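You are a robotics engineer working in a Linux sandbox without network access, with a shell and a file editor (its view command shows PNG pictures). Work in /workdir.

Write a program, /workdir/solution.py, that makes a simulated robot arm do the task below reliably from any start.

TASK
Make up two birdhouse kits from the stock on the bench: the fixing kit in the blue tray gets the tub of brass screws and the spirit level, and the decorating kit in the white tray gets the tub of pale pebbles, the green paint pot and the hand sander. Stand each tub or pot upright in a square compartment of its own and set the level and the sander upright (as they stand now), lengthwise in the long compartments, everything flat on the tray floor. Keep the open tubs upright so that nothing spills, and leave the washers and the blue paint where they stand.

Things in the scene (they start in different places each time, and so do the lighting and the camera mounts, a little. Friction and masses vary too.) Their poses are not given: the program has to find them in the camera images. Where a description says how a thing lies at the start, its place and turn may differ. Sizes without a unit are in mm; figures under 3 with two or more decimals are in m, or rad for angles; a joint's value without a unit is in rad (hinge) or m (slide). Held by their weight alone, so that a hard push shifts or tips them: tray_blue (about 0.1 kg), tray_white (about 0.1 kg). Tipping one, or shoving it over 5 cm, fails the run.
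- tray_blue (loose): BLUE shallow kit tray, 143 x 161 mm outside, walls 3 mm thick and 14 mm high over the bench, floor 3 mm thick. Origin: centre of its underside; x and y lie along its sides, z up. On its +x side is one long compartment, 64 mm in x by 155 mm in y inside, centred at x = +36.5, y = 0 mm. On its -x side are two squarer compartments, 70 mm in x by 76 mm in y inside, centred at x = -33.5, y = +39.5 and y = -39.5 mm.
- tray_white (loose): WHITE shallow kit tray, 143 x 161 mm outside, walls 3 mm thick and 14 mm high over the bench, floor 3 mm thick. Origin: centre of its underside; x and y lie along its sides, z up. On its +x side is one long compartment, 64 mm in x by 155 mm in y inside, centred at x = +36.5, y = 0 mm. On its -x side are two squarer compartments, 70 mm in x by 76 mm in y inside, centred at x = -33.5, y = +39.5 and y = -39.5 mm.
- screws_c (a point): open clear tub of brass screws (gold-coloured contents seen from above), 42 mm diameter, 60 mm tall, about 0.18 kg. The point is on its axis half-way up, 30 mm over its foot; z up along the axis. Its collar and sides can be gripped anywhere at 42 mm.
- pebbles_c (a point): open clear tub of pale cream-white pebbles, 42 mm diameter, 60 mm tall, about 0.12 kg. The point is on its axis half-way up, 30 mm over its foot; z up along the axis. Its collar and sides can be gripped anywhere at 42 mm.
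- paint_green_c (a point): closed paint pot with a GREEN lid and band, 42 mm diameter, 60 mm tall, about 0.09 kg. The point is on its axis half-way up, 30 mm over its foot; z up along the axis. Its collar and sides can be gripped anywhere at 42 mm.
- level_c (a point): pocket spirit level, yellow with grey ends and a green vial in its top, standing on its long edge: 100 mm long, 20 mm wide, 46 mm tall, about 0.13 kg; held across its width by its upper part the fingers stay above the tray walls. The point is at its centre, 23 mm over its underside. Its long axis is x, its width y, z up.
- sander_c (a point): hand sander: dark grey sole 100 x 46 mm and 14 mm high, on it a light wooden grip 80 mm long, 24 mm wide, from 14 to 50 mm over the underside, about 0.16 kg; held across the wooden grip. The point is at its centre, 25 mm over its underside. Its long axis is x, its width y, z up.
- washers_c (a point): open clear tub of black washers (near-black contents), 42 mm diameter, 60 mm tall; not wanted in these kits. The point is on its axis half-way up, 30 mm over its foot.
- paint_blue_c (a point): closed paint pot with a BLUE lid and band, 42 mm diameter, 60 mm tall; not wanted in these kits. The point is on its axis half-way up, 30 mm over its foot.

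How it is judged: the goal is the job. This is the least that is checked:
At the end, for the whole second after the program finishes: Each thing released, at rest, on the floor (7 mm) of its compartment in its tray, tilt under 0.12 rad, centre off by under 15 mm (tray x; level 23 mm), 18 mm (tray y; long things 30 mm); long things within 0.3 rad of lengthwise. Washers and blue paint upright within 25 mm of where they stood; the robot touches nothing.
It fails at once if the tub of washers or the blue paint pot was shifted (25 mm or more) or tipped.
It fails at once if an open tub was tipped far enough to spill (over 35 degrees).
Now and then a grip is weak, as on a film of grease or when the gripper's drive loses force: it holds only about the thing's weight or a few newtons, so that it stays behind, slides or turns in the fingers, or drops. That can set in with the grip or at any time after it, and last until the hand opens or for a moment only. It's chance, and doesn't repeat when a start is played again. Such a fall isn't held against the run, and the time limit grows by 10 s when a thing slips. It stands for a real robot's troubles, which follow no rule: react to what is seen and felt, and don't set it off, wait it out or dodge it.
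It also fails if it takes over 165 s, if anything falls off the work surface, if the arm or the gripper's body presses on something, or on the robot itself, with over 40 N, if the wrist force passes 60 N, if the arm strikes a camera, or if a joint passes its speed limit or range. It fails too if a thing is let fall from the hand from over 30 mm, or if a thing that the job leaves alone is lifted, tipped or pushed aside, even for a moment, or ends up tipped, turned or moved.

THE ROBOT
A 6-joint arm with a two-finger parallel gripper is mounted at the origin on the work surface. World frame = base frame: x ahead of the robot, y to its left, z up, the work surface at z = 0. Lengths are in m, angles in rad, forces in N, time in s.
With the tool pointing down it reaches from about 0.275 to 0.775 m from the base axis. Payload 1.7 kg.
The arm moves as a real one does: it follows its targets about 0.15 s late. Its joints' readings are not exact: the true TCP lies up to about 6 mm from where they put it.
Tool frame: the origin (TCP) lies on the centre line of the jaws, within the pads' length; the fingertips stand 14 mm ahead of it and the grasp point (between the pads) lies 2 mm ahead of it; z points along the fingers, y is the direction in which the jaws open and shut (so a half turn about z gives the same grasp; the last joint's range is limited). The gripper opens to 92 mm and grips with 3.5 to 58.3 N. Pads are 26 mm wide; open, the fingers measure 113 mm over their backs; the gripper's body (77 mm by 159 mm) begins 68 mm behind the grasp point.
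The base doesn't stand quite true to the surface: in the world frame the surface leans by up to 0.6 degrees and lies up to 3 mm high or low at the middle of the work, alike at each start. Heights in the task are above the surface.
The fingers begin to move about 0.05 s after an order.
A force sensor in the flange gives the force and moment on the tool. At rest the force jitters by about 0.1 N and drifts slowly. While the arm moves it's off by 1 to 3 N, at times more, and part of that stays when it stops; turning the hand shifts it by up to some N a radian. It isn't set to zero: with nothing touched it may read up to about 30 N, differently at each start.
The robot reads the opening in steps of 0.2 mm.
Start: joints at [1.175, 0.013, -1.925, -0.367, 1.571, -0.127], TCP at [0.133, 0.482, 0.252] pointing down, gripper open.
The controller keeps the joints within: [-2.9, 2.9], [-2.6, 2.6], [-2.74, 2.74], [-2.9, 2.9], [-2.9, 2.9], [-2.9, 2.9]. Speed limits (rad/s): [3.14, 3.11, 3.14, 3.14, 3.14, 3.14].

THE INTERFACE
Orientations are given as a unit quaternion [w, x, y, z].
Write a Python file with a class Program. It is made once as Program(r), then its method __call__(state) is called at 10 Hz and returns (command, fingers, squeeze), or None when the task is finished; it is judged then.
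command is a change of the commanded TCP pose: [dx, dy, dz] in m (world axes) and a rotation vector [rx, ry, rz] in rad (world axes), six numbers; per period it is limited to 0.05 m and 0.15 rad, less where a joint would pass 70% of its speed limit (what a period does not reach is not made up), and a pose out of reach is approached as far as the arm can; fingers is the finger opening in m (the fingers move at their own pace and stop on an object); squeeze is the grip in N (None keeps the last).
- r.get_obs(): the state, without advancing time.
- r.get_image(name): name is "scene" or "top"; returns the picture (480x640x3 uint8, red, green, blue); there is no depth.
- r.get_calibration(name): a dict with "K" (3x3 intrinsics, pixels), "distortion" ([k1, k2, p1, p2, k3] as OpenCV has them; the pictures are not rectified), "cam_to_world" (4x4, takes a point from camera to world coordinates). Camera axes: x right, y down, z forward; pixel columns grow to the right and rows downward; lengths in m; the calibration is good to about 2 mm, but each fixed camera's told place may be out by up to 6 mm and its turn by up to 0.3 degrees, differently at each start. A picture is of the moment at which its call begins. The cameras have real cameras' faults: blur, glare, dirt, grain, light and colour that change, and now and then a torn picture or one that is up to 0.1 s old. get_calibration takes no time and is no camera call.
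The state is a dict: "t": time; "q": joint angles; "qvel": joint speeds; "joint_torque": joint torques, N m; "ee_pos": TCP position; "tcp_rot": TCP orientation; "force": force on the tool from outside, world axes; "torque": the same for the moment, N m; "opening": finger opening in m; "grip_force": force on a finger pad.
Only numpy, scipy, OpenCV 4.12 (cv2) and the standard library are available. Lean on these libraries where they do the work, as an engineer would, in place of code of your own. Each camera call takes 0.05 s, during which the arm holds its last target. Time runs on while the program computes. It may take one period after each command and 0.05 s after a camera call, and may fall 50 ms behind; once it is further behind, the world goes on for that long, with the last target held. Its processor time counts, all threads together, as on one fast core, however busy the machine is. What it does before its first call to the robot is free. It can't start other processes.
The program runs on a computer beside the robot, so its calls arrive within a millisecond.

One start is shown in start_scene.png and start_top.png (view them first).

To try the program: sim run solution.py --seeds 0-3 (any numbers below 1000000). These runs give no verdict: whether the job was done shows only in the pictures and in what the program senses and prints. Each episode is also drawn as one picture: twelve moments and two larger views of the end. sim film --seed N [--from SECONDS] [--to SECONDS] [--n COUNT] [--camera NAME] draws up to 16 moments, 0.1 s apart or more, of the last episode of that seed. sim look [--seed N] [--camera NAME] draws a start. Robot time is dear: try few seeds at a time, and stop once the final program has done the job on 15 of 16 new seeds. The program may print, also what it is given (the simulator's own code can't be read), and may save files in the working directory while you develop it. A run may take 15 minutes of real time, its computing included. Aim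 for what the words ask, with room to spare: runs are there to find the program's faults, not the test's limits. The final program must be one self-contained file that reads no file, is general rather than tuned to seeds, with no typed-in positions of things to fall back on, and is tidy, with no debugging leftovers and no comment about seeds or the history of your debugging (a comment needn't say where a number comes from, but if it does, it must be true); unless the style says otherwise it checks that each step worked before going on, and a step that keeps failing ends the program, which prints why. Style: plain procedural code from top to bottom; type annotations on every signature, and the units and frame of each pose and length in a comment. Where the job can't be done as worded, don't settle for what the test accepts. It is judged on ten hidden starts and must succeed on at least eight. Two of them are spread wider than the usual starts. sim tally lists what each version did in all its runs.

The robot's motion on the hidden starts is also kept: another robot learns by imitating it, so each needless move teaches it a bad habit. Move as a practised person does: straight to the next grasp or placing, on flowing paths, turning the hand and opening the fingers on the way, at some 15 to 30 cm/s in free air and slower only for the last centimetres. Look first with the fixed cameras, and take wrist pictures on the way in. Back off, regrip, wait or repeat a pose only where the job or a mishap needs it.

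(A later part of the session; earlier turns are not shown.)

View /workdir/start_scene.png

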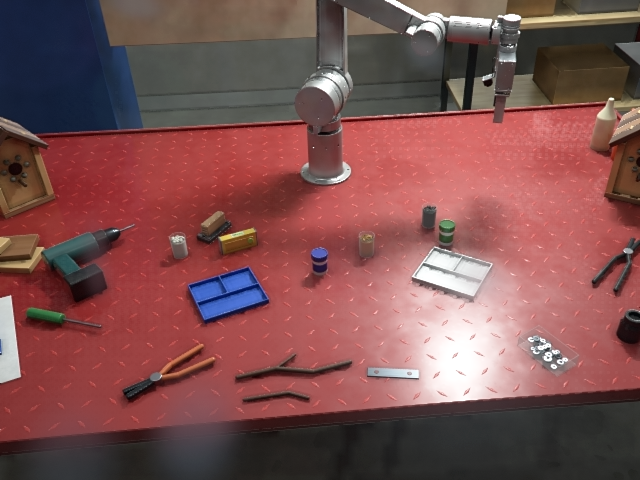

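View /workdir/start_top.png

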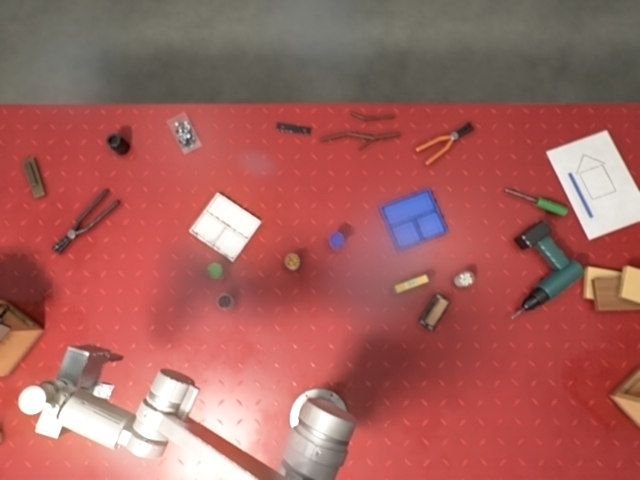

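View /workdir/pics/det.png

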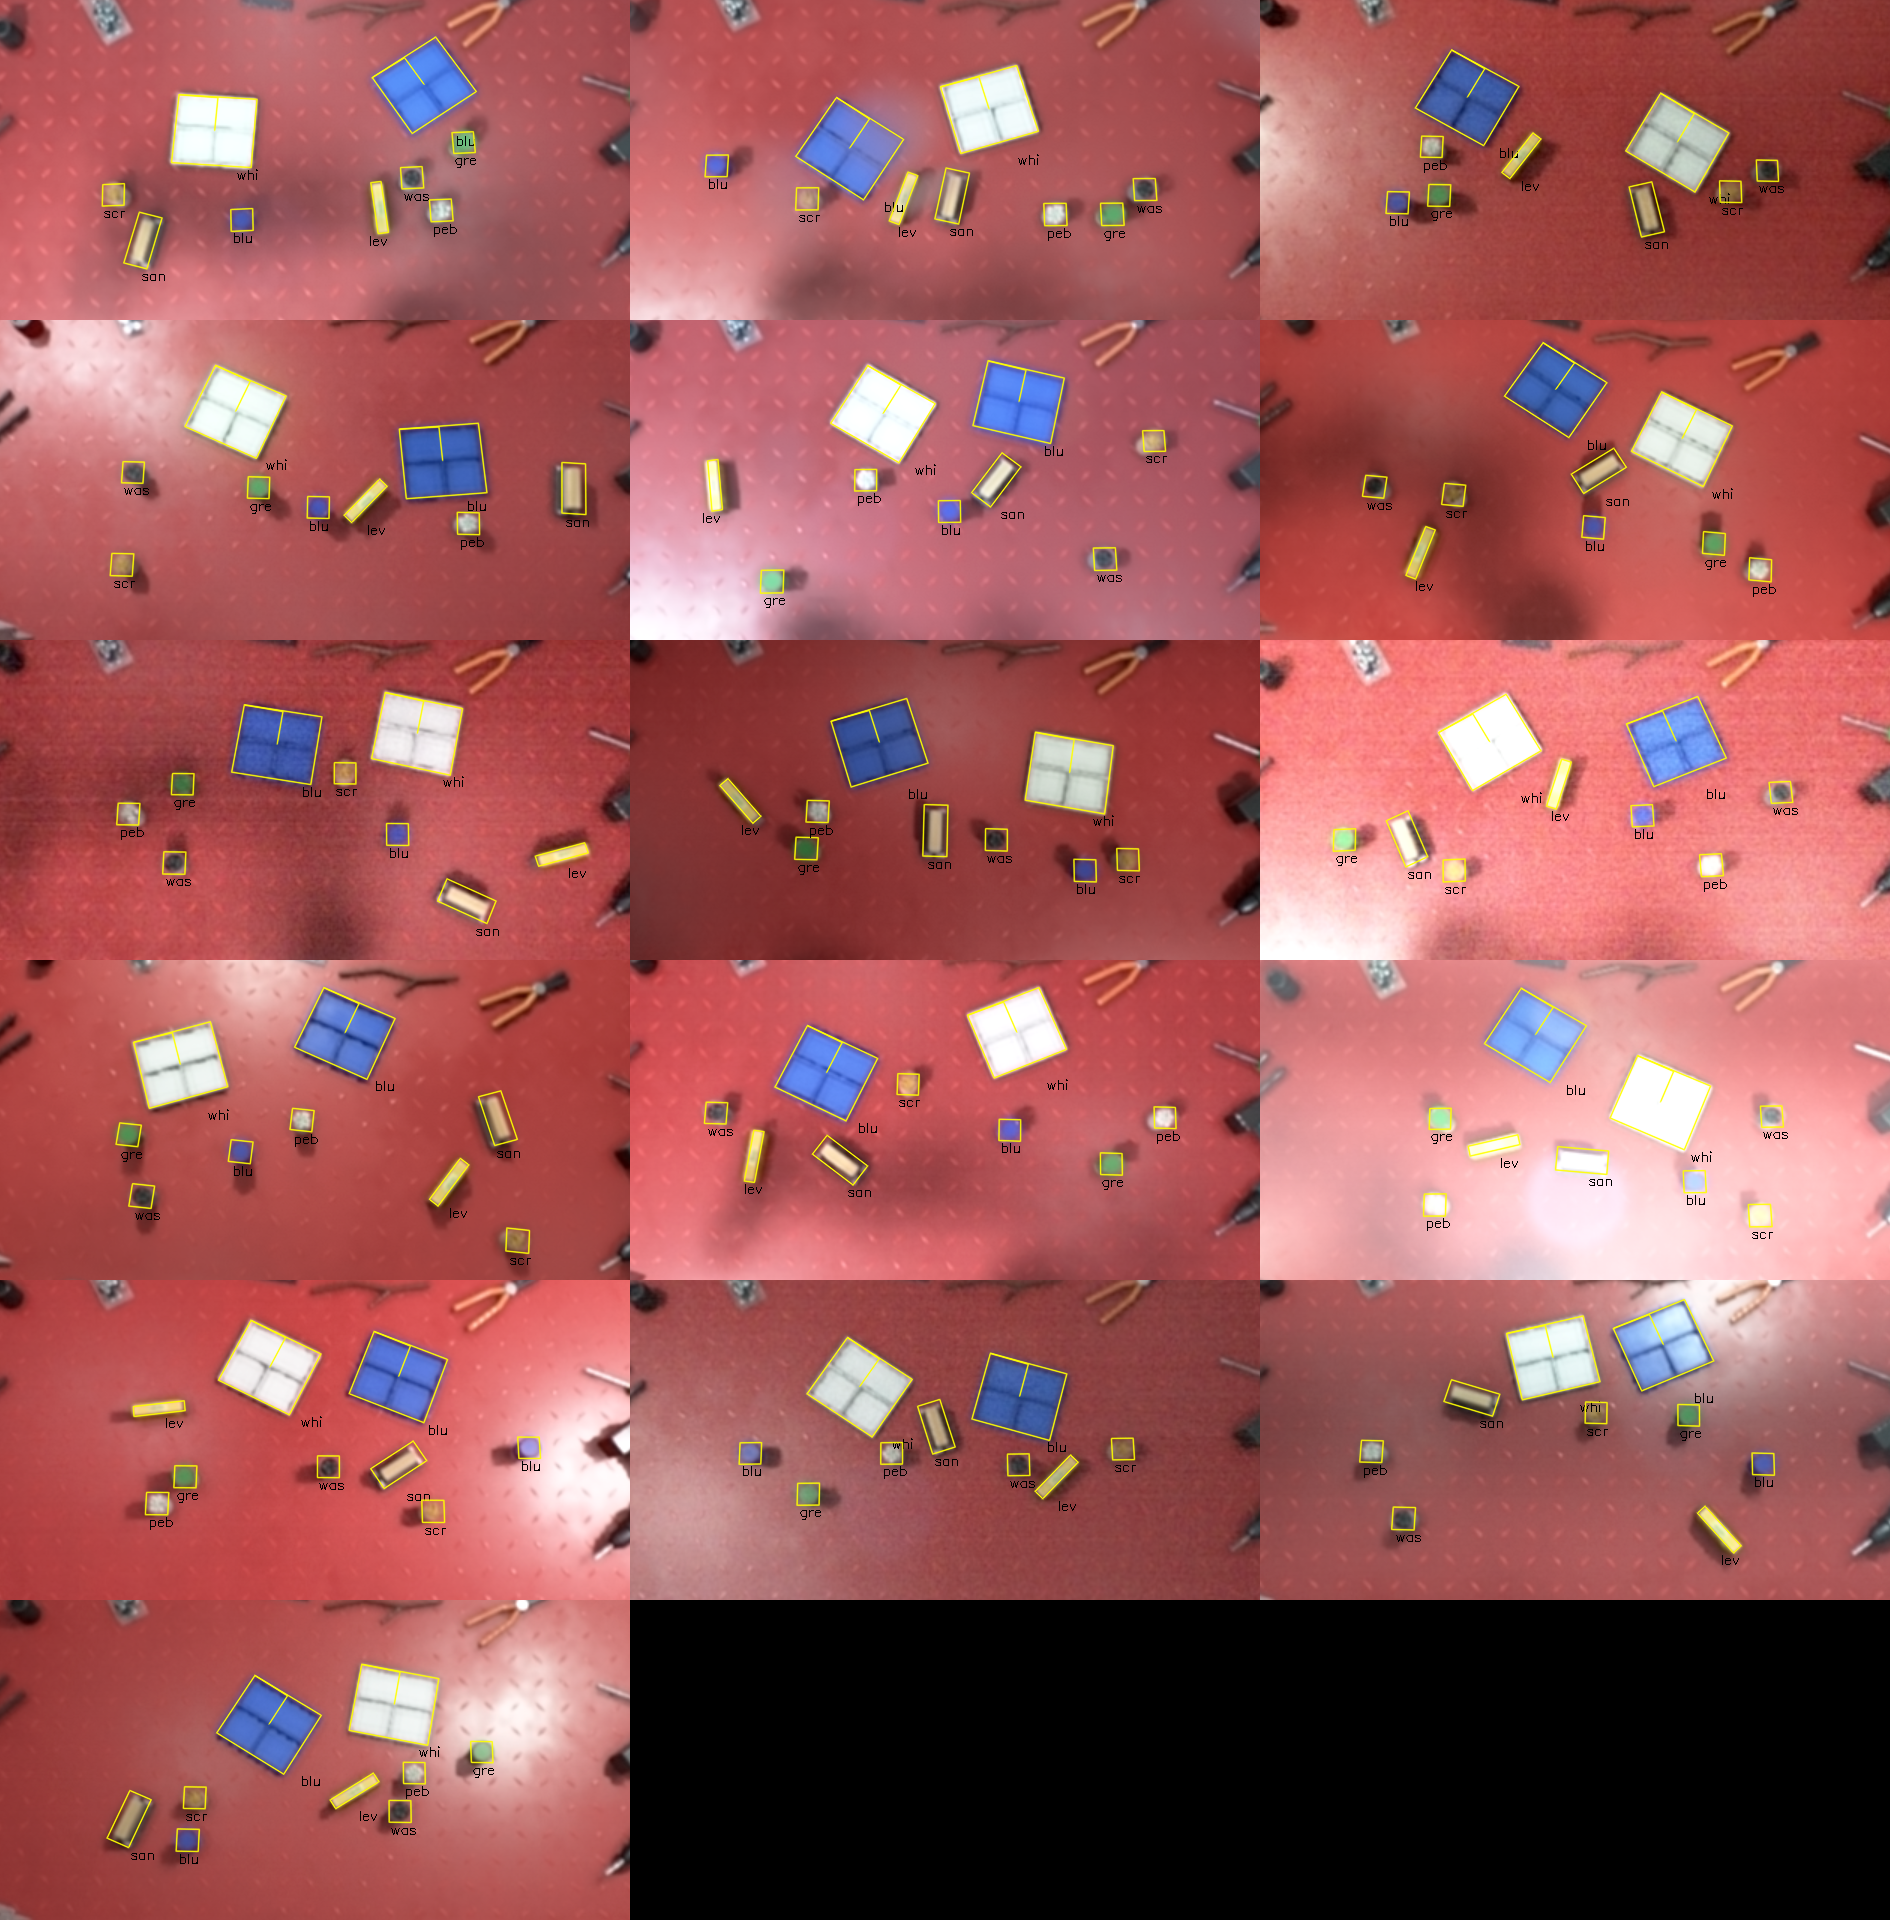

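```bash
cd /workdir; mkdir -p logs; cat > tail.py <<'E'

import pickle, os, time, copy
_P=Program; LOG={'rows':[],'ev':[],'looks':[]}
def _wrap(fn):
    def g(cell,name,*a):
        LOG['ev'].append((fn.__name__,name,len(LOG['rows']),copy.deepcopy(cell.poses),copy.deepcopy(cell.slots),dict(cell.projections)))
        r=yield from fn(cell,name,*a)
        LOG['ev'].append((fn.__name__+'_end',name,len(LOG['rows']),r,copy.deepcopy(cell.slots)))
        if fn.__name__=='pick' and EXTRA: look(cell)
        return r
    return g
pick=_wrap(pick); place=_wrap(place); EXTRA=True
class _R:
    def __init__(s,r): s.r=r
    def get_image(s,n):
        im=s.r.get_image(n); LOG['looks'].append((len(LOG['rows']),n,im)); return im
    def __getattr__(s,k): return getattr(s.r,k)
class Program(_P):
    def __init__(s,r): super().__init__(_R(r))
    def __call__(s,st):
        o=super().__call__(st); LOG['rows'].append((st,s.cell.target.copy(),o))
        if o is None:
            if EXTRA: look(s.cell)
            LOG['cal']={n:s.cell.robot.get_calibration(n) for n in CAMERAS}
            tag='%d_%d'%(time.time()%1e6,os.getpid()); pickle.dump(LOG,open('/workdir/logs/%s.pkl'%tag,'wb')); print('log',tag)
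        return o
E
cat solution.py tail.py > dbg.py; time sim run dbg.py --seeds 0-1; ls pics logs
```

```text
seed 0: ran (30.41 s, 0.91 s of it while the program computed)
  peaks (forces smoothed over 0.04 s; joint_speed as a share of its limit): {'wrist_N': 15.72, 'joint_speed': 0.51}
  printed:
    log 219500_7787
seed 1: ran (34.39 s, 1.19 s of it while the program computed)
  peaks (forces smoothed over 0.04 s; joint_speed as a share of its limit): {'wrist_N': 21.35, 'joint_speed': 0.53}
  printed:
    log 219503_7788
seed 0 drawn, picture: /workdir/pics/film_18_0.png
seed 1 drawn, picture: /workdir/pics/film_18_1.png
2 run
logs:
219500_7787.pkl
219503_7788.pkl

pics:
b.png
det.png
f.png
film_18_0.png
film_18_1.png
look_1.png
look_2.png
m_scene0.png
m_scene1.png
m_top0.png
m_top1.png
mean.png
z0.png
z1.png

real	0m59.704s
user	0m0.041s
sys	0m0.005s
```

View /workdir/pics/film_18_0.png

```bash
cd /workdir; cat > rows.py <<'E'
import pickle,sys,numpy as np
from scipy.spatial.transform import Rotation as R
np.set_printoptions(precision=1,suppress=True,linewidth=200,floatmode='fixed')
L=pickle.load(open('logs/%s.pkl'%sys.argv[1],'rb')); a,b=float(sys.argv[2]),float(sys.argv[3])
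for i,(s,t,o) in enumerate(L['rows']):
    if not a<=s['t']<=b: continue
    for e in L['ev']:
        if e[2]==i: print('--',e[0],e[1],e[3] if e[0].endswith('end') else '')
    r=R.from_quat(s['tcp_rot'],scalar_first=True); h=r.apply([1,0,0])
    print('%5.2f'%s['t'],s['ee_pos']*1e3,'cmd-',(t[:3]-s['ee_pos'])*1e3,'y %.2f %.3f'%(t[3],t[3]-np.arctan2(h[1],h[0])),'F',s['force'],'M',np.round(s['torque']*1e3).astype(int),'op %.1f g %.1f'%(s['opening']*1e3,s['grip_force']))
E
python3 rows.py 219500_7787 0 14.5
```

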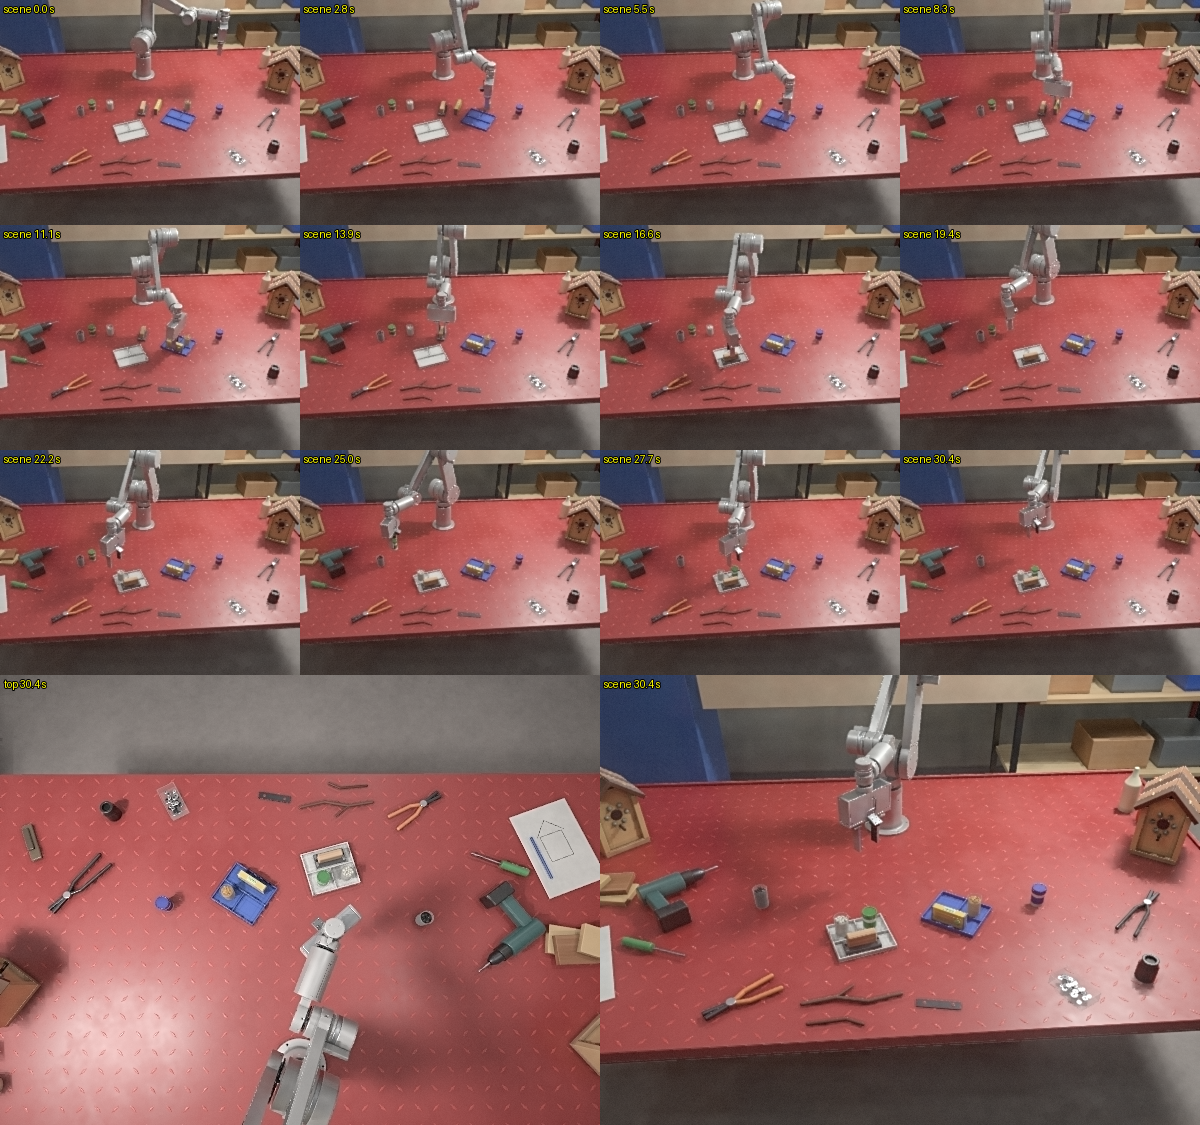

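```text
-- pick screws 
 0.00 [132.7 481.8 252.0] cmd- [ 4.1 -3.4 -2.0] y 1.30 0.000 F [  3.5   6.7 -11.1] M [ 170 -214  -73] op 91.9 g 0.0
 0.88 [132.7 481.8 251.9] cmd- [ 13.7 -11.3  -6.7] y 1.30 0.000 F [  3.6   6.9 -11.1] M [ 174 -221  -57] op 86.1 g 0.0
 0.97 [134.6 480.4 251.2] cmd- [ 26.9 -22.3 -13.4] y 1.30 -0.003 F [  2.4   7.2 -11.2] M [ 216 -152  -68] op 79.0 g 0.0
 1.07 [142.1 474.5 247.7] cmd- [ 38.7 -32.3 -19.4] y 1.30 -0.004 F [  2.4   8.0 -10.7] M [ 214 -154  -64] op 78.0 g 0.0
 1.18 [155.0 463.8 241.2] cmd- [ 45.4 -37.7 -22.6] y 1.30 -0.003 F [  3.0   6.5 -11.0] M [ 187 -171  -94] op 78.0 g 0.0
 1.27 [172.2 449.6 232.8] cmd- [ 47.9 -39.8 -23.8] y 1.30 -0.002 F [  2.5   6.9 -11.0] M [ 175 -178  -71] op 78.0 g 0.0
 1.38 [191.3 433.8 223.4] cmd- [ 48.4 -40.1 -24.0] y 1.30 -0.001 F [  3.1   8.1 -12.2] M [ 157 -189  -69] op 78.0 g 0.0
 1.48 [210.9 417.6 213.8] cmd- [ 48.5 -40.1 -24.1] y 1.30 -0.001 F [  3.2   7.1 -10.9] M [ 180 -211  -62] op 78.0 g 0.0
 1.57 [230.5 401.5 204.9] cmd- [ 48.5 -40.2 -24.9] y 1.30 -0.000 F [  2.8   7.3 -11.4] M [ 193 -206  -76] op 78.0 g 0.0
 1.68 [250.4 385.6 197.3] cmd- [ 48.3 -40.5 -27.0] y 1.30 -0.000 F [  3.0   6.3 -10.9] M [ 173 -173  -68] op 78.0 g 0.0
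 1.77 [270.1 369.6 188.1] cmd- [ 48.2 -40.6 -27.4] y 1.30 -0.000 F [  2.9   8.0 -11.4] M [ 183 -184  -71] op 78.0 g 0.0
 1.88 [289.7 353.4 178.3] cmd- [ 48.2 -40.6 -27.2] y 1.30 -0.000 F [  3.6   6.7 -11.0] M [ 177 -205  -87] op 78.0 g 0.0
 1.98 [309.4 337.2 168.6] cmd- [ 48.2 -40.7 -27.2] y 1.30 -0.000 F [  3.2   6.1 -11.1] M [ 170 -206  -76] op 78.0 g 0.0
 2.08 [329.1 321.1 159.0] cmd- [ 48.0 -40.5 -28.0] y 1.30 -0.000 F [  3.3   6.8 -11.3] M [ 185 -204  -67] op 78.0 g 0.0
 2.17 [348.7 304.9 149.3] cmd- [ 47.2 -39.9 -30.3] y 1.30 -0.000 F [  2.3   7.0 -10.8] M [ 193 -222  -71] op 78.0 g 0.0
 2.27 [367.0 288.1 138.0] cmd- [ 45.5 -36.8 -33.7] y 1.30 0.000 F [  4.0   7.5 -10.7] M [ 175 -181  -67] op 78.0 g 0.0
 2.38 [385.7 272.4 126.5] cmd- [ 35.1 -27.9 -37.9] y 1.30 0.000 F [  2.4   6.4 -10.9] M [ 163 -195  -74] op 78.0 g 0.0
 2.48 [403.4 258.4 113.7] cmd- [ 17.7 -14.2 -44.3] y 1.30 0.001 F [  3.2   6.8 -11.1] M [ 148 -242  -66] op 78.0 g 0.0
 2.58 [415.4 248.6  98.5] cmd- [  5.8  -4.4 -44.2] y 1.30 0.003 F [  3.6   6.0 -10.5] M [ 131 -245  -66] op 78.0 g 0.0
 2.67 [420.8 245.1  81.7] cmd- [  0.4  -0.9 -35.4] y 1.30 0.003 F [  4.0   6.9 -11.3] M [ 141 -247  -76] op 78.0 g 0.0
 2.77 [422.0 244.5  65.3] cmd- [ -0.9  -0.3 -23.7] y 1.30 0.002 F [  4.2   7.2 -12.4] M [ 181 -218  -74] op 78.0 g 0.0
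 2.88 [421.2 244.1  52.8] cmd- [ -0.0   0.1 -14.7] y 1.30 0.001 F [  3.7   6.4 -11.7] M [ 164 -208  -76] op 78.0 g 0.0
 2.98 [421.2 244.1  46.2] cmd- [-0.1  0.1 -8.1] y 1.30 0.001 F [  3.6   6.7 -11.1] M [ 181 -217  -68] op 78.0 g 0.0
 3.08 [421.1 244.1  41.7] cmd- [ 0.1  0.1 -3.6] y 1.30 0.001 F [  3.8   7.1 -11.0] M [ 161 -213  -88] op 78.0 g 0.0
 3.17 [420.6 243.9  39.2] cmd- [ 0.5  0.3 -1.1] y 1.30 0.001 F [  3.3   6.6 -11.5] M [ 154 -203  -74] op 72.3 g 0.0
 3.27 [420.7 243.9  38.9] cmd- [ 0.4  0.3 -0.8] y 1.30 0.001 F [  3.5   6.8 -11.0] M [ 176 -210  -76] op 49.0 g 0.0
-- pick_end screws True
-- place screws 
 3.38 [420.8 244.0  38.9] cmd- [0.3 0.2 5.1] y 1.30 0.001 F [  3.0   6.5 -11.1] M [ 184 -145  -70] op 41.6 g 20.0
 3.83 [421.5 244.2  38.9] cmd- [-0.4 -0.1 18.6] y 1.30 0.001 F [ 2.4  6.5 -9.5] M [142 -42 -68] op 41.6 g 20.0
 3.92 [420.3 243.7  39.5] cmd- [ 1.2  0.4 37.5] y 1.30 0.001 F [  3.1   7.0 -14.1] M [ 168 -206  -77] op 41.6 g 20.0
 4.03 [419.7 243.5  48.4] cmd- [11.9 -1.6 42.4] y 1.30 0.001 F [  3.2   7.5 -13.6] M [ 183 -238  -74] op 41.6 g 20.0
 4.12 [420.1 243.6  64.8] cmd- [34.2 -6.6 32.5] y 1.30 -0.001 F [  2.7   5.7 -13.6] M [ 171 -140  -69] op 41.6 g 20.0
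 4.22 [427.0 243.4  82.4] cmd- [ 54.1 -12.3  15.3] y 1.30 -0.004 F [  2.4   6.0 -12.0] M [ 198 -103  -81] op 41.6 g 20.0
 4.33 [444.4 240.7  94.7] cmd- [ 60.9 -14.8  -2.0] y 1.30 -0.004 F [  1.7   7.1 -12.1] M [ 196 -114  -65] op 41.6 g 20.0
 4.42 [469.5 236.2 101.2] cmd- [ 48.7 -13.1 -20.9] y 1.30 -0.003 F [  2.3   6.8 -12.1] M [ 169 -176  -73] op 41.6 g 20.0
 4.53 [494.6 230.9  99.3] cmd- [ 24.9  -8.1 -33.5] y 1.30 -0.002 F [  4.5   7.6 -12.5] M [ 153 -268  -70] op 41.6 g 20.0
 4.62 [511.8 226.5  89.4] cmd- [  7.7  -3.7 -31.4] y 1.30 -0.001 F [  5.1   5.9 -12.5] M [ 126 -283  -69] op 41.6 g 20.0
 4.72 [518.2 224.5  75.0] cmd- [  1.3  -1.7 -22.3] y 1.30 -0.000 F [  4.3   6.7 -12.9] M [ 166 -273  -91] op 41.6 g 20.0
 4.83 [518.2 223.7  62.7] cmd- [  1.3  -0.9 -14.3] y 1.30 -0.001 F [  3.5   6.8 -13.9] M [ 164 -203  -79] op 41.6 g 20.0
 4.92 [518.8 223.7  56.3] cmd- [  0.7  -0.9 -11.4] y 1.30 -0.001 F [  3.6   6.9 -12.6] M [ 196 -232  -66] op 41.6 g 20.0
 5.03 [519.3 223.6  51.9] cmd- [ 0.2 -0.8 -9.7] y 1.30 -0.001 F [  3.5   6.8 -12.8] M [ 171 -209  -89] op 41.6 g 20.0
 5.12 [519.4 223.4  47.9] cmd- [ 0.1 -0.6 -8.2] y 1.30 -0.001 F [  2.6   6.6 -13.0] M [ 167 -212  -63] op 41.6 g 20.0
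 5.22 [519.3 223.2  44.4] cmd- [ 0.2 -0.4 -7.2] y 1.30 -0.000 F [  3.9   6.5 -12.6] M [ 167 -212  -67] op 41.6 g 20.0
 5.33 [519.4 223.1  41.6] cmd- [ 0.1 -0.3  0.0] y 1.30 -0.000 F [-1.9  5.6  1.8] M [ 99 756 -60] op 41.6 g 20.0
 5.42 [520.6 223.4  40.6] cmd- [-1.2 -0.6  0.9] y 1.30 -0.000 F [  3.4   6.7 -11.2] M [ 170 -207  -71] op 47.4 g 0.0
-- place_end screws True
-- pick level 
 5.53 [520.3 223.3  40.0] cmd- [-0.8 -0.5  7.2] y 1.30 -0.000 F [  3.5   6.3 -10.8] M [ 178 -221  -65] op 56.8 g 0.0
 5.62 [519.6 223.1  40.2] cmd- [-0.2 -0.3 20.1] y 1.30 -0.000 F [  3.3   7.0 -11.4] M [ 170 -228  -49] op 57.9 g 0.0
 5.72 [519.5 223.0  44.1] cmd- [-0.0 -0.2 35.5] y 1.30 0.000 F [  4.1   6.3 -11.3] M [ 156 -231  -67] op 57.9 g 0.0
 5.83 [519.3 222.9  54.1] cmd- [-2.2 -3.9 39.7] y 1.23 -0.070 F [  3.8   6.1 -11.7] M [ 177 -223  -79] op 58.1 g 0.0
 5.92 [518.7 222.7  69.8] cmd- [ -9.8 -17.2  32.2] y 1.11 -0.185 F [  4.2   7.0 -10.4] M [ 186 -204  -72] op 56.8 g 0.0
 6.03 [519.2 220.7  88.0] cmd- [-18.5 -29.0  17.6] y 0.99 -0.265 F [ 4.2  7.9 -9.9] M [ 223 -252  -73] op 56.1 g 0.0
 6.12 [515.1 212.1 100.8] cmd- [-22.2 -33.0   6.7] y 0.86 -0.299 F [  4.3   7.5 -10.4] M [ 190 -259  -79] op 55.9 g 0.0
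 6.22 [506.5 199.0 106.2] cmd- [-20.8 -31.8   2.3] y 0.74 -0.309 F [  3.7   5.3 -10.5] M [ 133 -221  -69] op 55.9 g 0.0
 6.33 [497.2 185.6 107.7] cmd- [-18.5 -29.9   1.2] y 0.61 -0.311 F [ 4.2  5.4 -9.9] M [ 122 -252  -83] op 55.9 g 0.0
 6.42 [489.7 173.2 109.1] cmd- [-17.9 -28.9  -0.1] y 0.49 -0.312 F [  4.8   5.8 -12.1] M [ 107 -266  -82] op 55.9 g 0.0
 6.53 [482.5 161.4 109.7] cmd- [-17.7 -28.5  -0.8] y 0.36 -0.312 F [  5.4   4.3 -11.4] M [  82 -259  -85] op 55.9 g 0.0
 6.62 [475.6 149.9 110.0] cmd- [-17.7 -28.5  -1.4] y 0.24 -0.312 F [  6.1   5.0 -10.9] M [  54 -262  -86] op 55.9 g 0.0
 6.72 [468.7 138.5 110.0] cmd- [-18.0 -29.0  -2.2] y 0.11 -0.312 F [  7.7   4.2 -10.5] M [  30 -266  -81] op 55.9 g 0.0
 6.83 [461.7 127.1 109.7] cmd- [-18.6 -30.0  -3.6] y -0.01 -0.312 F [  8.3   3.6 -10.9] M [   7 -272  -73] op 55.9 g 0.0
 6.92 [454.7 115.4 109.1] cmd- [-19.8 -31.8  -6.0] y -0.14 -0.313 F [  6.4   3.8 -10.2] M [   3 -242  -52] op 55.9 g 0.0
 7.03 [447.4 103.1 108.0] cmd- [-21.1 -33.8 -11.8] y -0.26 -0.310 F [  7.7   2.3 -10.9] M [ -27 -223  -60] op 55.9 g 0.0
 7.12 [439.7  90.1 105.7] cmd- [-17.2 -26.9 -22.3] y -0.35 -0.269 F [ 7.0  2.7 -9.7] M [ -31 -224  -72] op 55.9 g 0.0
 7.22 [432.0  76.6 100.9] cmd- [ -9.5 -13.5 -36.2] y -0.35 -0.153 F [  7.6   1.4 -11.1] M [ -88 -209  -56] op 55.9 g 0.0
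 7.33 [427.4  67.3  93.6] cmd- [ -4.9  -4.2 -43.8] y -0.35 -0.059 F [  7.7   0.9 -10.3] M [-124 -165  -49] op 55.9 g 0.0
 7.42 [426.3  64.0  79.4] cmd- [ -3.8  -0.9 -37.3] y -0.35 -0.018 F [  6.6   1.2 -10.4] M [ -96 -191  -64] op 55.9 g 0.0
 7.53 [424.8  63.3  61.6] cmd- [ -2.4  -0.2 -24.1] y -0.35 -0.006 F [  7.6   1.1 -11.5] M [-100 -194  -60] op 55.9 g 0.0
 7.62 [423.5  63.3  48.8] cmd- [ -1.0  -0.1 -14.8] y -0.35 -0.003 F [  6.9   0.8 -12.3] M [ -77 -178  -52] op 55.9 g 0.0
 7.72 [423.5  63.3  42.4] cmd- [-1.1 -0.2 -8.4] y -0.35 -0.002 F [  6.9   0.9 -11.5] M [ -74 -189  -52] op 55.9 g 0.0
 7.83 [423.6  63.3  38.4] cmd- [-1.2 -0.2 -4.4] y -0.35 -0.001 F [  7.4   0.8 -11.2] M [-103 -191  -48] op 55.9 g 0.0
 7.92 [423.1  63.3  35.9] cmd- [-0.6 -0.1 -1.9] y -0.35 -0.001 F [  7.3   1.0 -10.9] M [ -93 -200  -50] op 50.2 g 0.0
 8.03 [423.3  63.3  35.6] cmd- [-0.8 -0.2 -1.6] y -0.35 -0.001 F [  7.8  -0.3 -11.3] M [  39 -316  -42] op 27.1 g 1.2
-- pick_end level True
-- place level 
 8.12 [423.4  63.2  35.7] cmd- [-0.9 -0.1  4.1] y -0.35 -0.000 F [ 6.6  0.7 -9.2] M [-59 -53 -53] op 20.0 g 20.0
 8.63 [423.6  63.2  35.7] cmd- [-1.1 -0.1 17.6] y -0.35 -0.000 F [ 5.7  0.7 -4.3] M [  6 179 -71] op 20.0 g 20.0
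 8.73 [421.8  63.2  36.1] cmd- [ 0.7 -0.1 38.2] y -0.35 -0.000 F [  8.1   0.8 -13.1] M [ -85 -203  -47] op 20.0 g 20.0
 8.83 [419.8  63.2  43.8] cmd- [ 2.7 -0.1 54.1] y -0.35 -0.000 F [  6.9   0.7 -14.4] M [ -85 -216  -51] op 20.0 g 20.0
 8.93 [419.0  63.2  60.2] cmd- [ 6.0  1.5 53.6] y -0.29 0.059 F [  5.5   0.6 -13.2] M [ -94 -196  -43] op 20.0 g 20.0
 9.03 [419.3  63.2  82.1] cmd- [18.6 10.0 41.2] y -0.18 0.171 F [  7.0  -0.3 -10.9] M [ -88 -165  -76] op 20.0 g 20.0
 9.13 [423.0  63.4 103.5] cmd- [28.9 19.1 23.8] y -0.05 0.261 F [  7.0  -0.2 -11.4] M [-133 -136  -53] op 20.0 g 20.0
 9.23 [431.8  67.6 117.4] cmd- [33.1 23.4 11.7] y 0.07 0.305 F [  6.6   1.0 -12.7] M [ -97 -146  -54] op 20.0 g 20.0
 9.33 [445.4  75.6 126.1] cmd- [31.8 23.6  3.8] y 0.20 0.318 F [  8.0   1.4 -12.7] M [ -54 -219  -61] op 20.0 g 20.0
 9.43 [458.7  84.2 129.4] cmd- [30.6 23.0  0.8] y 0.33 0.321 F [  7.5   3.0 -11.3] M [ -48 -223  -58] op 20.0 g 20.0
 9.53 [470.8  92.4 129.9] cmd- [30.6 22.7  0.1] y 0.46 0.322 F [  7.7   2.9 -13.1] M [ -21 -242  -70] op 20.0 g 20.0
 9.63 [482.9 100.4 130.2] cmd- [30.9 22.9 -1.0] y 0.58 0.322 F [  8.3   2.8 -12.1] M [   3 -239  -65] op 20.0 g 20.0
 9.73 [495.0 108.3 130.2] cmd- [31.9 23.6 -2.8] y 0.71 0.322 F [  6.7   4.0 -12.8] M [  15 -244  -71] op 20.0 g 20.0
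 9.83 [507.4 116.3 129.7] cmd- [33.8 25.0 -6.2] y 0.84 0.322 F [  6.4   4.9 -12.2] M [  38 -258  -64] op 20.0 g 20.0
 9.93 [520.3 124.7 128.5] cmd- [ 34.0  25.3 -14.5] y 0.95 0.308 F [  4.9   5.8 -13.3] M [  57 -230  -86] op 20.0 g 20.0
10.03 [534.3 133.6 125.9] cmd- [ 22.7  18.1 -27.8] y 1.00 0.229 F [  6.1   7.4 -13.4] M [  92 -239  -81] op 20.0 g 20.0
10.13 [547.6 142.2 119.1] cmd- [  9.3   9.5 -42.2] y 1.00 0.116 F [  6.4   6.7 -13.6] M [ 144 -312  -83] op 20.0 g 20.0
10.23 [555.2 147.0 106.0] cmd- [  1.7   4.6 -44.0] y 1.00 0.044 F [  4.3   7.5 -11.4] M [ 147 -316  -80] op 20.0 g 20.0
10.33 [557.4 148.4  88.0] cmd- [ -0.4   3.3 -33.8] y 1.00 0.018 F [  5.7   6.0 -13.1] M [ 131 -272  -47] op 20.0 g 20.0
10.43 [557.4 148.5  70.4] cmd- [ -0.4   3.2 -21.5] y 1.00 0.011 F [  5.4   6.4 -12.9] M [ 141 -266  -67] op 20.0 g 20.0
10.53 [556.6 148.5  58.1] cmd- [  0.3   3.2 -13.5] y 1.00 0.008 F [  5.2   5.8 -12.7] M [ 109 -243  -65] op 20.0 g 20.0
10.63 [557.0 149.4  52.0] cmd- [ -0.1   2.3 -10.8] y 1.00 0.006 F [  5.5   5.4 -12.3] M [ 120 -253  -87] op 20.0 g 20.0
10.73 [557.2 150.5  47.8] cmd- [-0.2  1.2 -9.4] y 1.00 0.003 F [  5.0   5.9 -12.4] M [ 134 -245  -84] op 20.0 g 20.0
10.83 [557.0 151.2  43.9] cmd- [-0.0  0.5 -7.9] y 1.00 0.002 F [  4.6   6.0 -12.4] M [ 155 -255  -77] op 20.0 g 20.0
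10.93 [556.7 151.5  40.4] cmd- [ 0.2  0.2 -6.9] y 1.00 0.001 F [  5.0   5.9 -12.9] M [ 121 -239  -97] op 20.0 g 20.0
11.03 [557.8 151.8  39.0] cmd- [-0.9 -0.1  0.0] y 1.00 0.001 F [ 2.4  5.2 -1.0] M [ 97 345 -55] op 20.0 g 20.0
11.13 [558.4 151.9  37.7] cmd- [-1.4 -0.2  1.4] y 1.00 0.001 F [  4.8   5.8 -10.7] M [ 122 -239  -81] op 25.7 g 0.0
-- place_end level True
-- pick sander 
11.23 [557.3 151.7  36.4] cmd- [-0.4 -0.0  8.6] y 1.00 0.001 F [  4.8   6.7 -11.2] M [ 130 -234  -67] op 34.6 g 0.0
11.33 [556.8 151.7  37.2] cmd- [ 0.2  0.0 21.7] y 1.00 0.000 F [  4.4   6.1 -11.6] M [ 123 -244  -87] op 35.8 g 0.0
11.43 [556.6 151.9  41.5] cmd- [ 0.3 -0.2 37.6] y 1.00 0.000 F [  5.1   6.1 -12.6] M [ 125 -251  -92] op 36.0 g 0.0
11.53 [556.3 151.9  51.9] cmd- [-2.2 -4.1 41.8] y 0.95 -0.046 F [  4.7   5.8 -12.0] M [ 127 -241  -71] op 36.0 g 0.0
11.63 [555.7 151.8  68.4] cmd- [-12.5 -19.0  34.0] y 0.87 -0.128 F [  4.6   5.5 -10.3] M [ 130 -246  -70] op 41.7 g 0.0
11.73 [555.4 151.3  87.3] cmd- [-27.2 -39.4  19.4] y 0.74 -0.228 F [  6.6   6.0 -10.4] M [ 172 -271  -56] op 57.3 g 0.0
11.83 [549.1 142.6 100.3] cmd- [-34.8 -49.9   7.9] y 0.61 -0.294 F [  5.2   6.3 -10.8] M [ 171 -287  -55] op 59.7 g 0.0
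11.93 [535.2 125.0 105.5] cmd- [-34.0 -50.4   2.9] y 0.48 -0.320 F [  7.6   4.7 -11.0] M [ 122 -260  -69] op 59.9 g 0.0
12.03 [520.4 105.4 107.9] cmd- [-32.0 -48.4   0.6] y 0.36 -0.327 F [  5.8   4.4 -12.0] M [  89 -262  -78] op 60.1 g 0.0
12.13 [507.0  86.6 108.8] cmd- [-31.4 -47.4  -0.5] y 0.23 -0.328 F [  6.9   4.8 -11.8] M [  73 -259  -76] op 60.1 g 0.0
12.23 [494.1  68.6 108.9] cmd- [-32.0 -47.9  -1.2] y 0.10 -0.329 F [  6.8   4.8 -10.5] M [  33 -256  -67] op 60.1 g 0.0
12.33 [481.3  50.7 108.8] cmd- [-33.8 -50.3  -3.5] y -0.03 -0.329 F [  7.7   4.6 -10.3] M [  28 -266  -69] op 60.1 g 0.0
12.43 [468.3  32.4 108.4] cmd- [-34.9 -51.3  -9.5] y -0.14 -0.310 F [  6.8   4.2 -10.5] M [   3 -246  -80] op 60.1 g 0.0
12.53 [454.7  12.8 106.9] cmd- [-28.6 -41.9 -19.3] y -0.21 -0.245 F [  7.3   5.1 -10.1] M [ -19 -240  -65] op 60.1 g 0.0
12.63 [441.2  -6.5 102.8] cmd- [-15.6 -23.2 -33.1] y -0.22 -0.146 F [ 6.4  2.3 -9.7] M [ -98 -181  -48] op 60.1 g 0.0
12.73 [432.0 -20.3  95.7] cmd- [ -6.3  -9.4 -42.3] y -0.22 -0.064 F [  6.4   0.4 -10.0] M [-122 -153  -63] op 60.1 g 0.0
12.83 [429.4 -26.1  83.4] cmd- [ -3.7  -3.6 -38.4] y -0.22 -0.025 F [ 6.4  1.2 -9.7] M [ -91 -179  -78] op 60.1 g 0.0
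12.93 [427.9 -27.1  65.8] cmd- [ -2.2  -2.6 -25.7] y -0.22 -0.013 F [  7.5   1.0 -11.3] M [ -71 -223  -53] op 60.1 g 0.0
13.03 [426.3 -26.9  51.7] cmd- [ -0.6  -2.8 -15.3] y -0.22 -0.010 F [  7.6   1.1 -11.2] M [ -62 -198  -59] op 60.1 g 0.0
13.13 [426.2 -26.9  44.6] cmd- [-0.5 -2.8 -8.2] y -0.22 -0.009 F [  7.3   1.4 -10.7] M [ -51 -214  -46] op 60.1 g 0.0
13.23 [426.4 -27.6  40.6] cmd- [-0.7 -2.1 -4.1] y -0.22 -0.006 F [  7.5   1.4 -11.2] M [ -85 -197  -43] op 60.1 g 0.0
13.33 [425.9 -28.3  38.1] cmd- [-0.2 -1.4 -1.7] y -0.22 -0.004 F [  7.1   1.3 -11.2] M [ -72 -188  -63] op 54.3 g 0.0
13.43 [426.0 -28.8  37.9] cmd- [-0.4 -0.9 -1.4] y -0.22 -0.002 F [  7.2   1.7 -10.8] M [ -69 -219  -51] op 31.0 g 0.3
-- pick_end sander True
-- place sander 
13.53 [426.1 -29.2  37.9] cmd- [-0.4 -0.5  4.4] y -0.22 -0.001 F [ 6.9  2.2 -9.4] M [  97 -146  -46] op 23.9 g 20.0
14.00 [426.3 -29.5  37.9] cmd- [-0.6 -0.2 17.8] y -0.22 -0.001 F [ 6.6  2.4 -4.3] M [255  31 -30] op 23.9 g 20.0
14.10 [424.8 -29.2  38.4] cmd- [ 1.2 -0.6 35.2] y -0.23 -0.014 F [  6.9   1.7 -12.8] M [ -60 -191  -63] op 23.9 g 20.0
14.20 [423.8 -28.9  46.5] cmd- [11.7 -3.8 38.9] y -0.28 -0.063 F [  7.4   1.6 -13.5] M [ -84 -214  -61] op 23.9 g 20.0
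14.30 [423.6 -29.0  61.5] cmd- [ 33.0 -10.3  30.9] y -0.37 -0.140 F [  6.7   2.0 -12.6] M [ -54 -137  -55] op 23.9 g 20.0
14.40 [430.0 -30.9  77.0] cmd- [ 52.6 -16.3  18.6] y -0.50 -0.225 F [  6.7   0.3 -12.5] M [ -34 -101  -55] op 23.9 g 20.0
14.50 [446.5 -35.8  88.4] cmd- [ 60.5 -18.9   8.0] y -0.62 -0.281 F [  6.5   2.0 -11.6] M [-40 -85 -62] op 23.9 g 20.0
```

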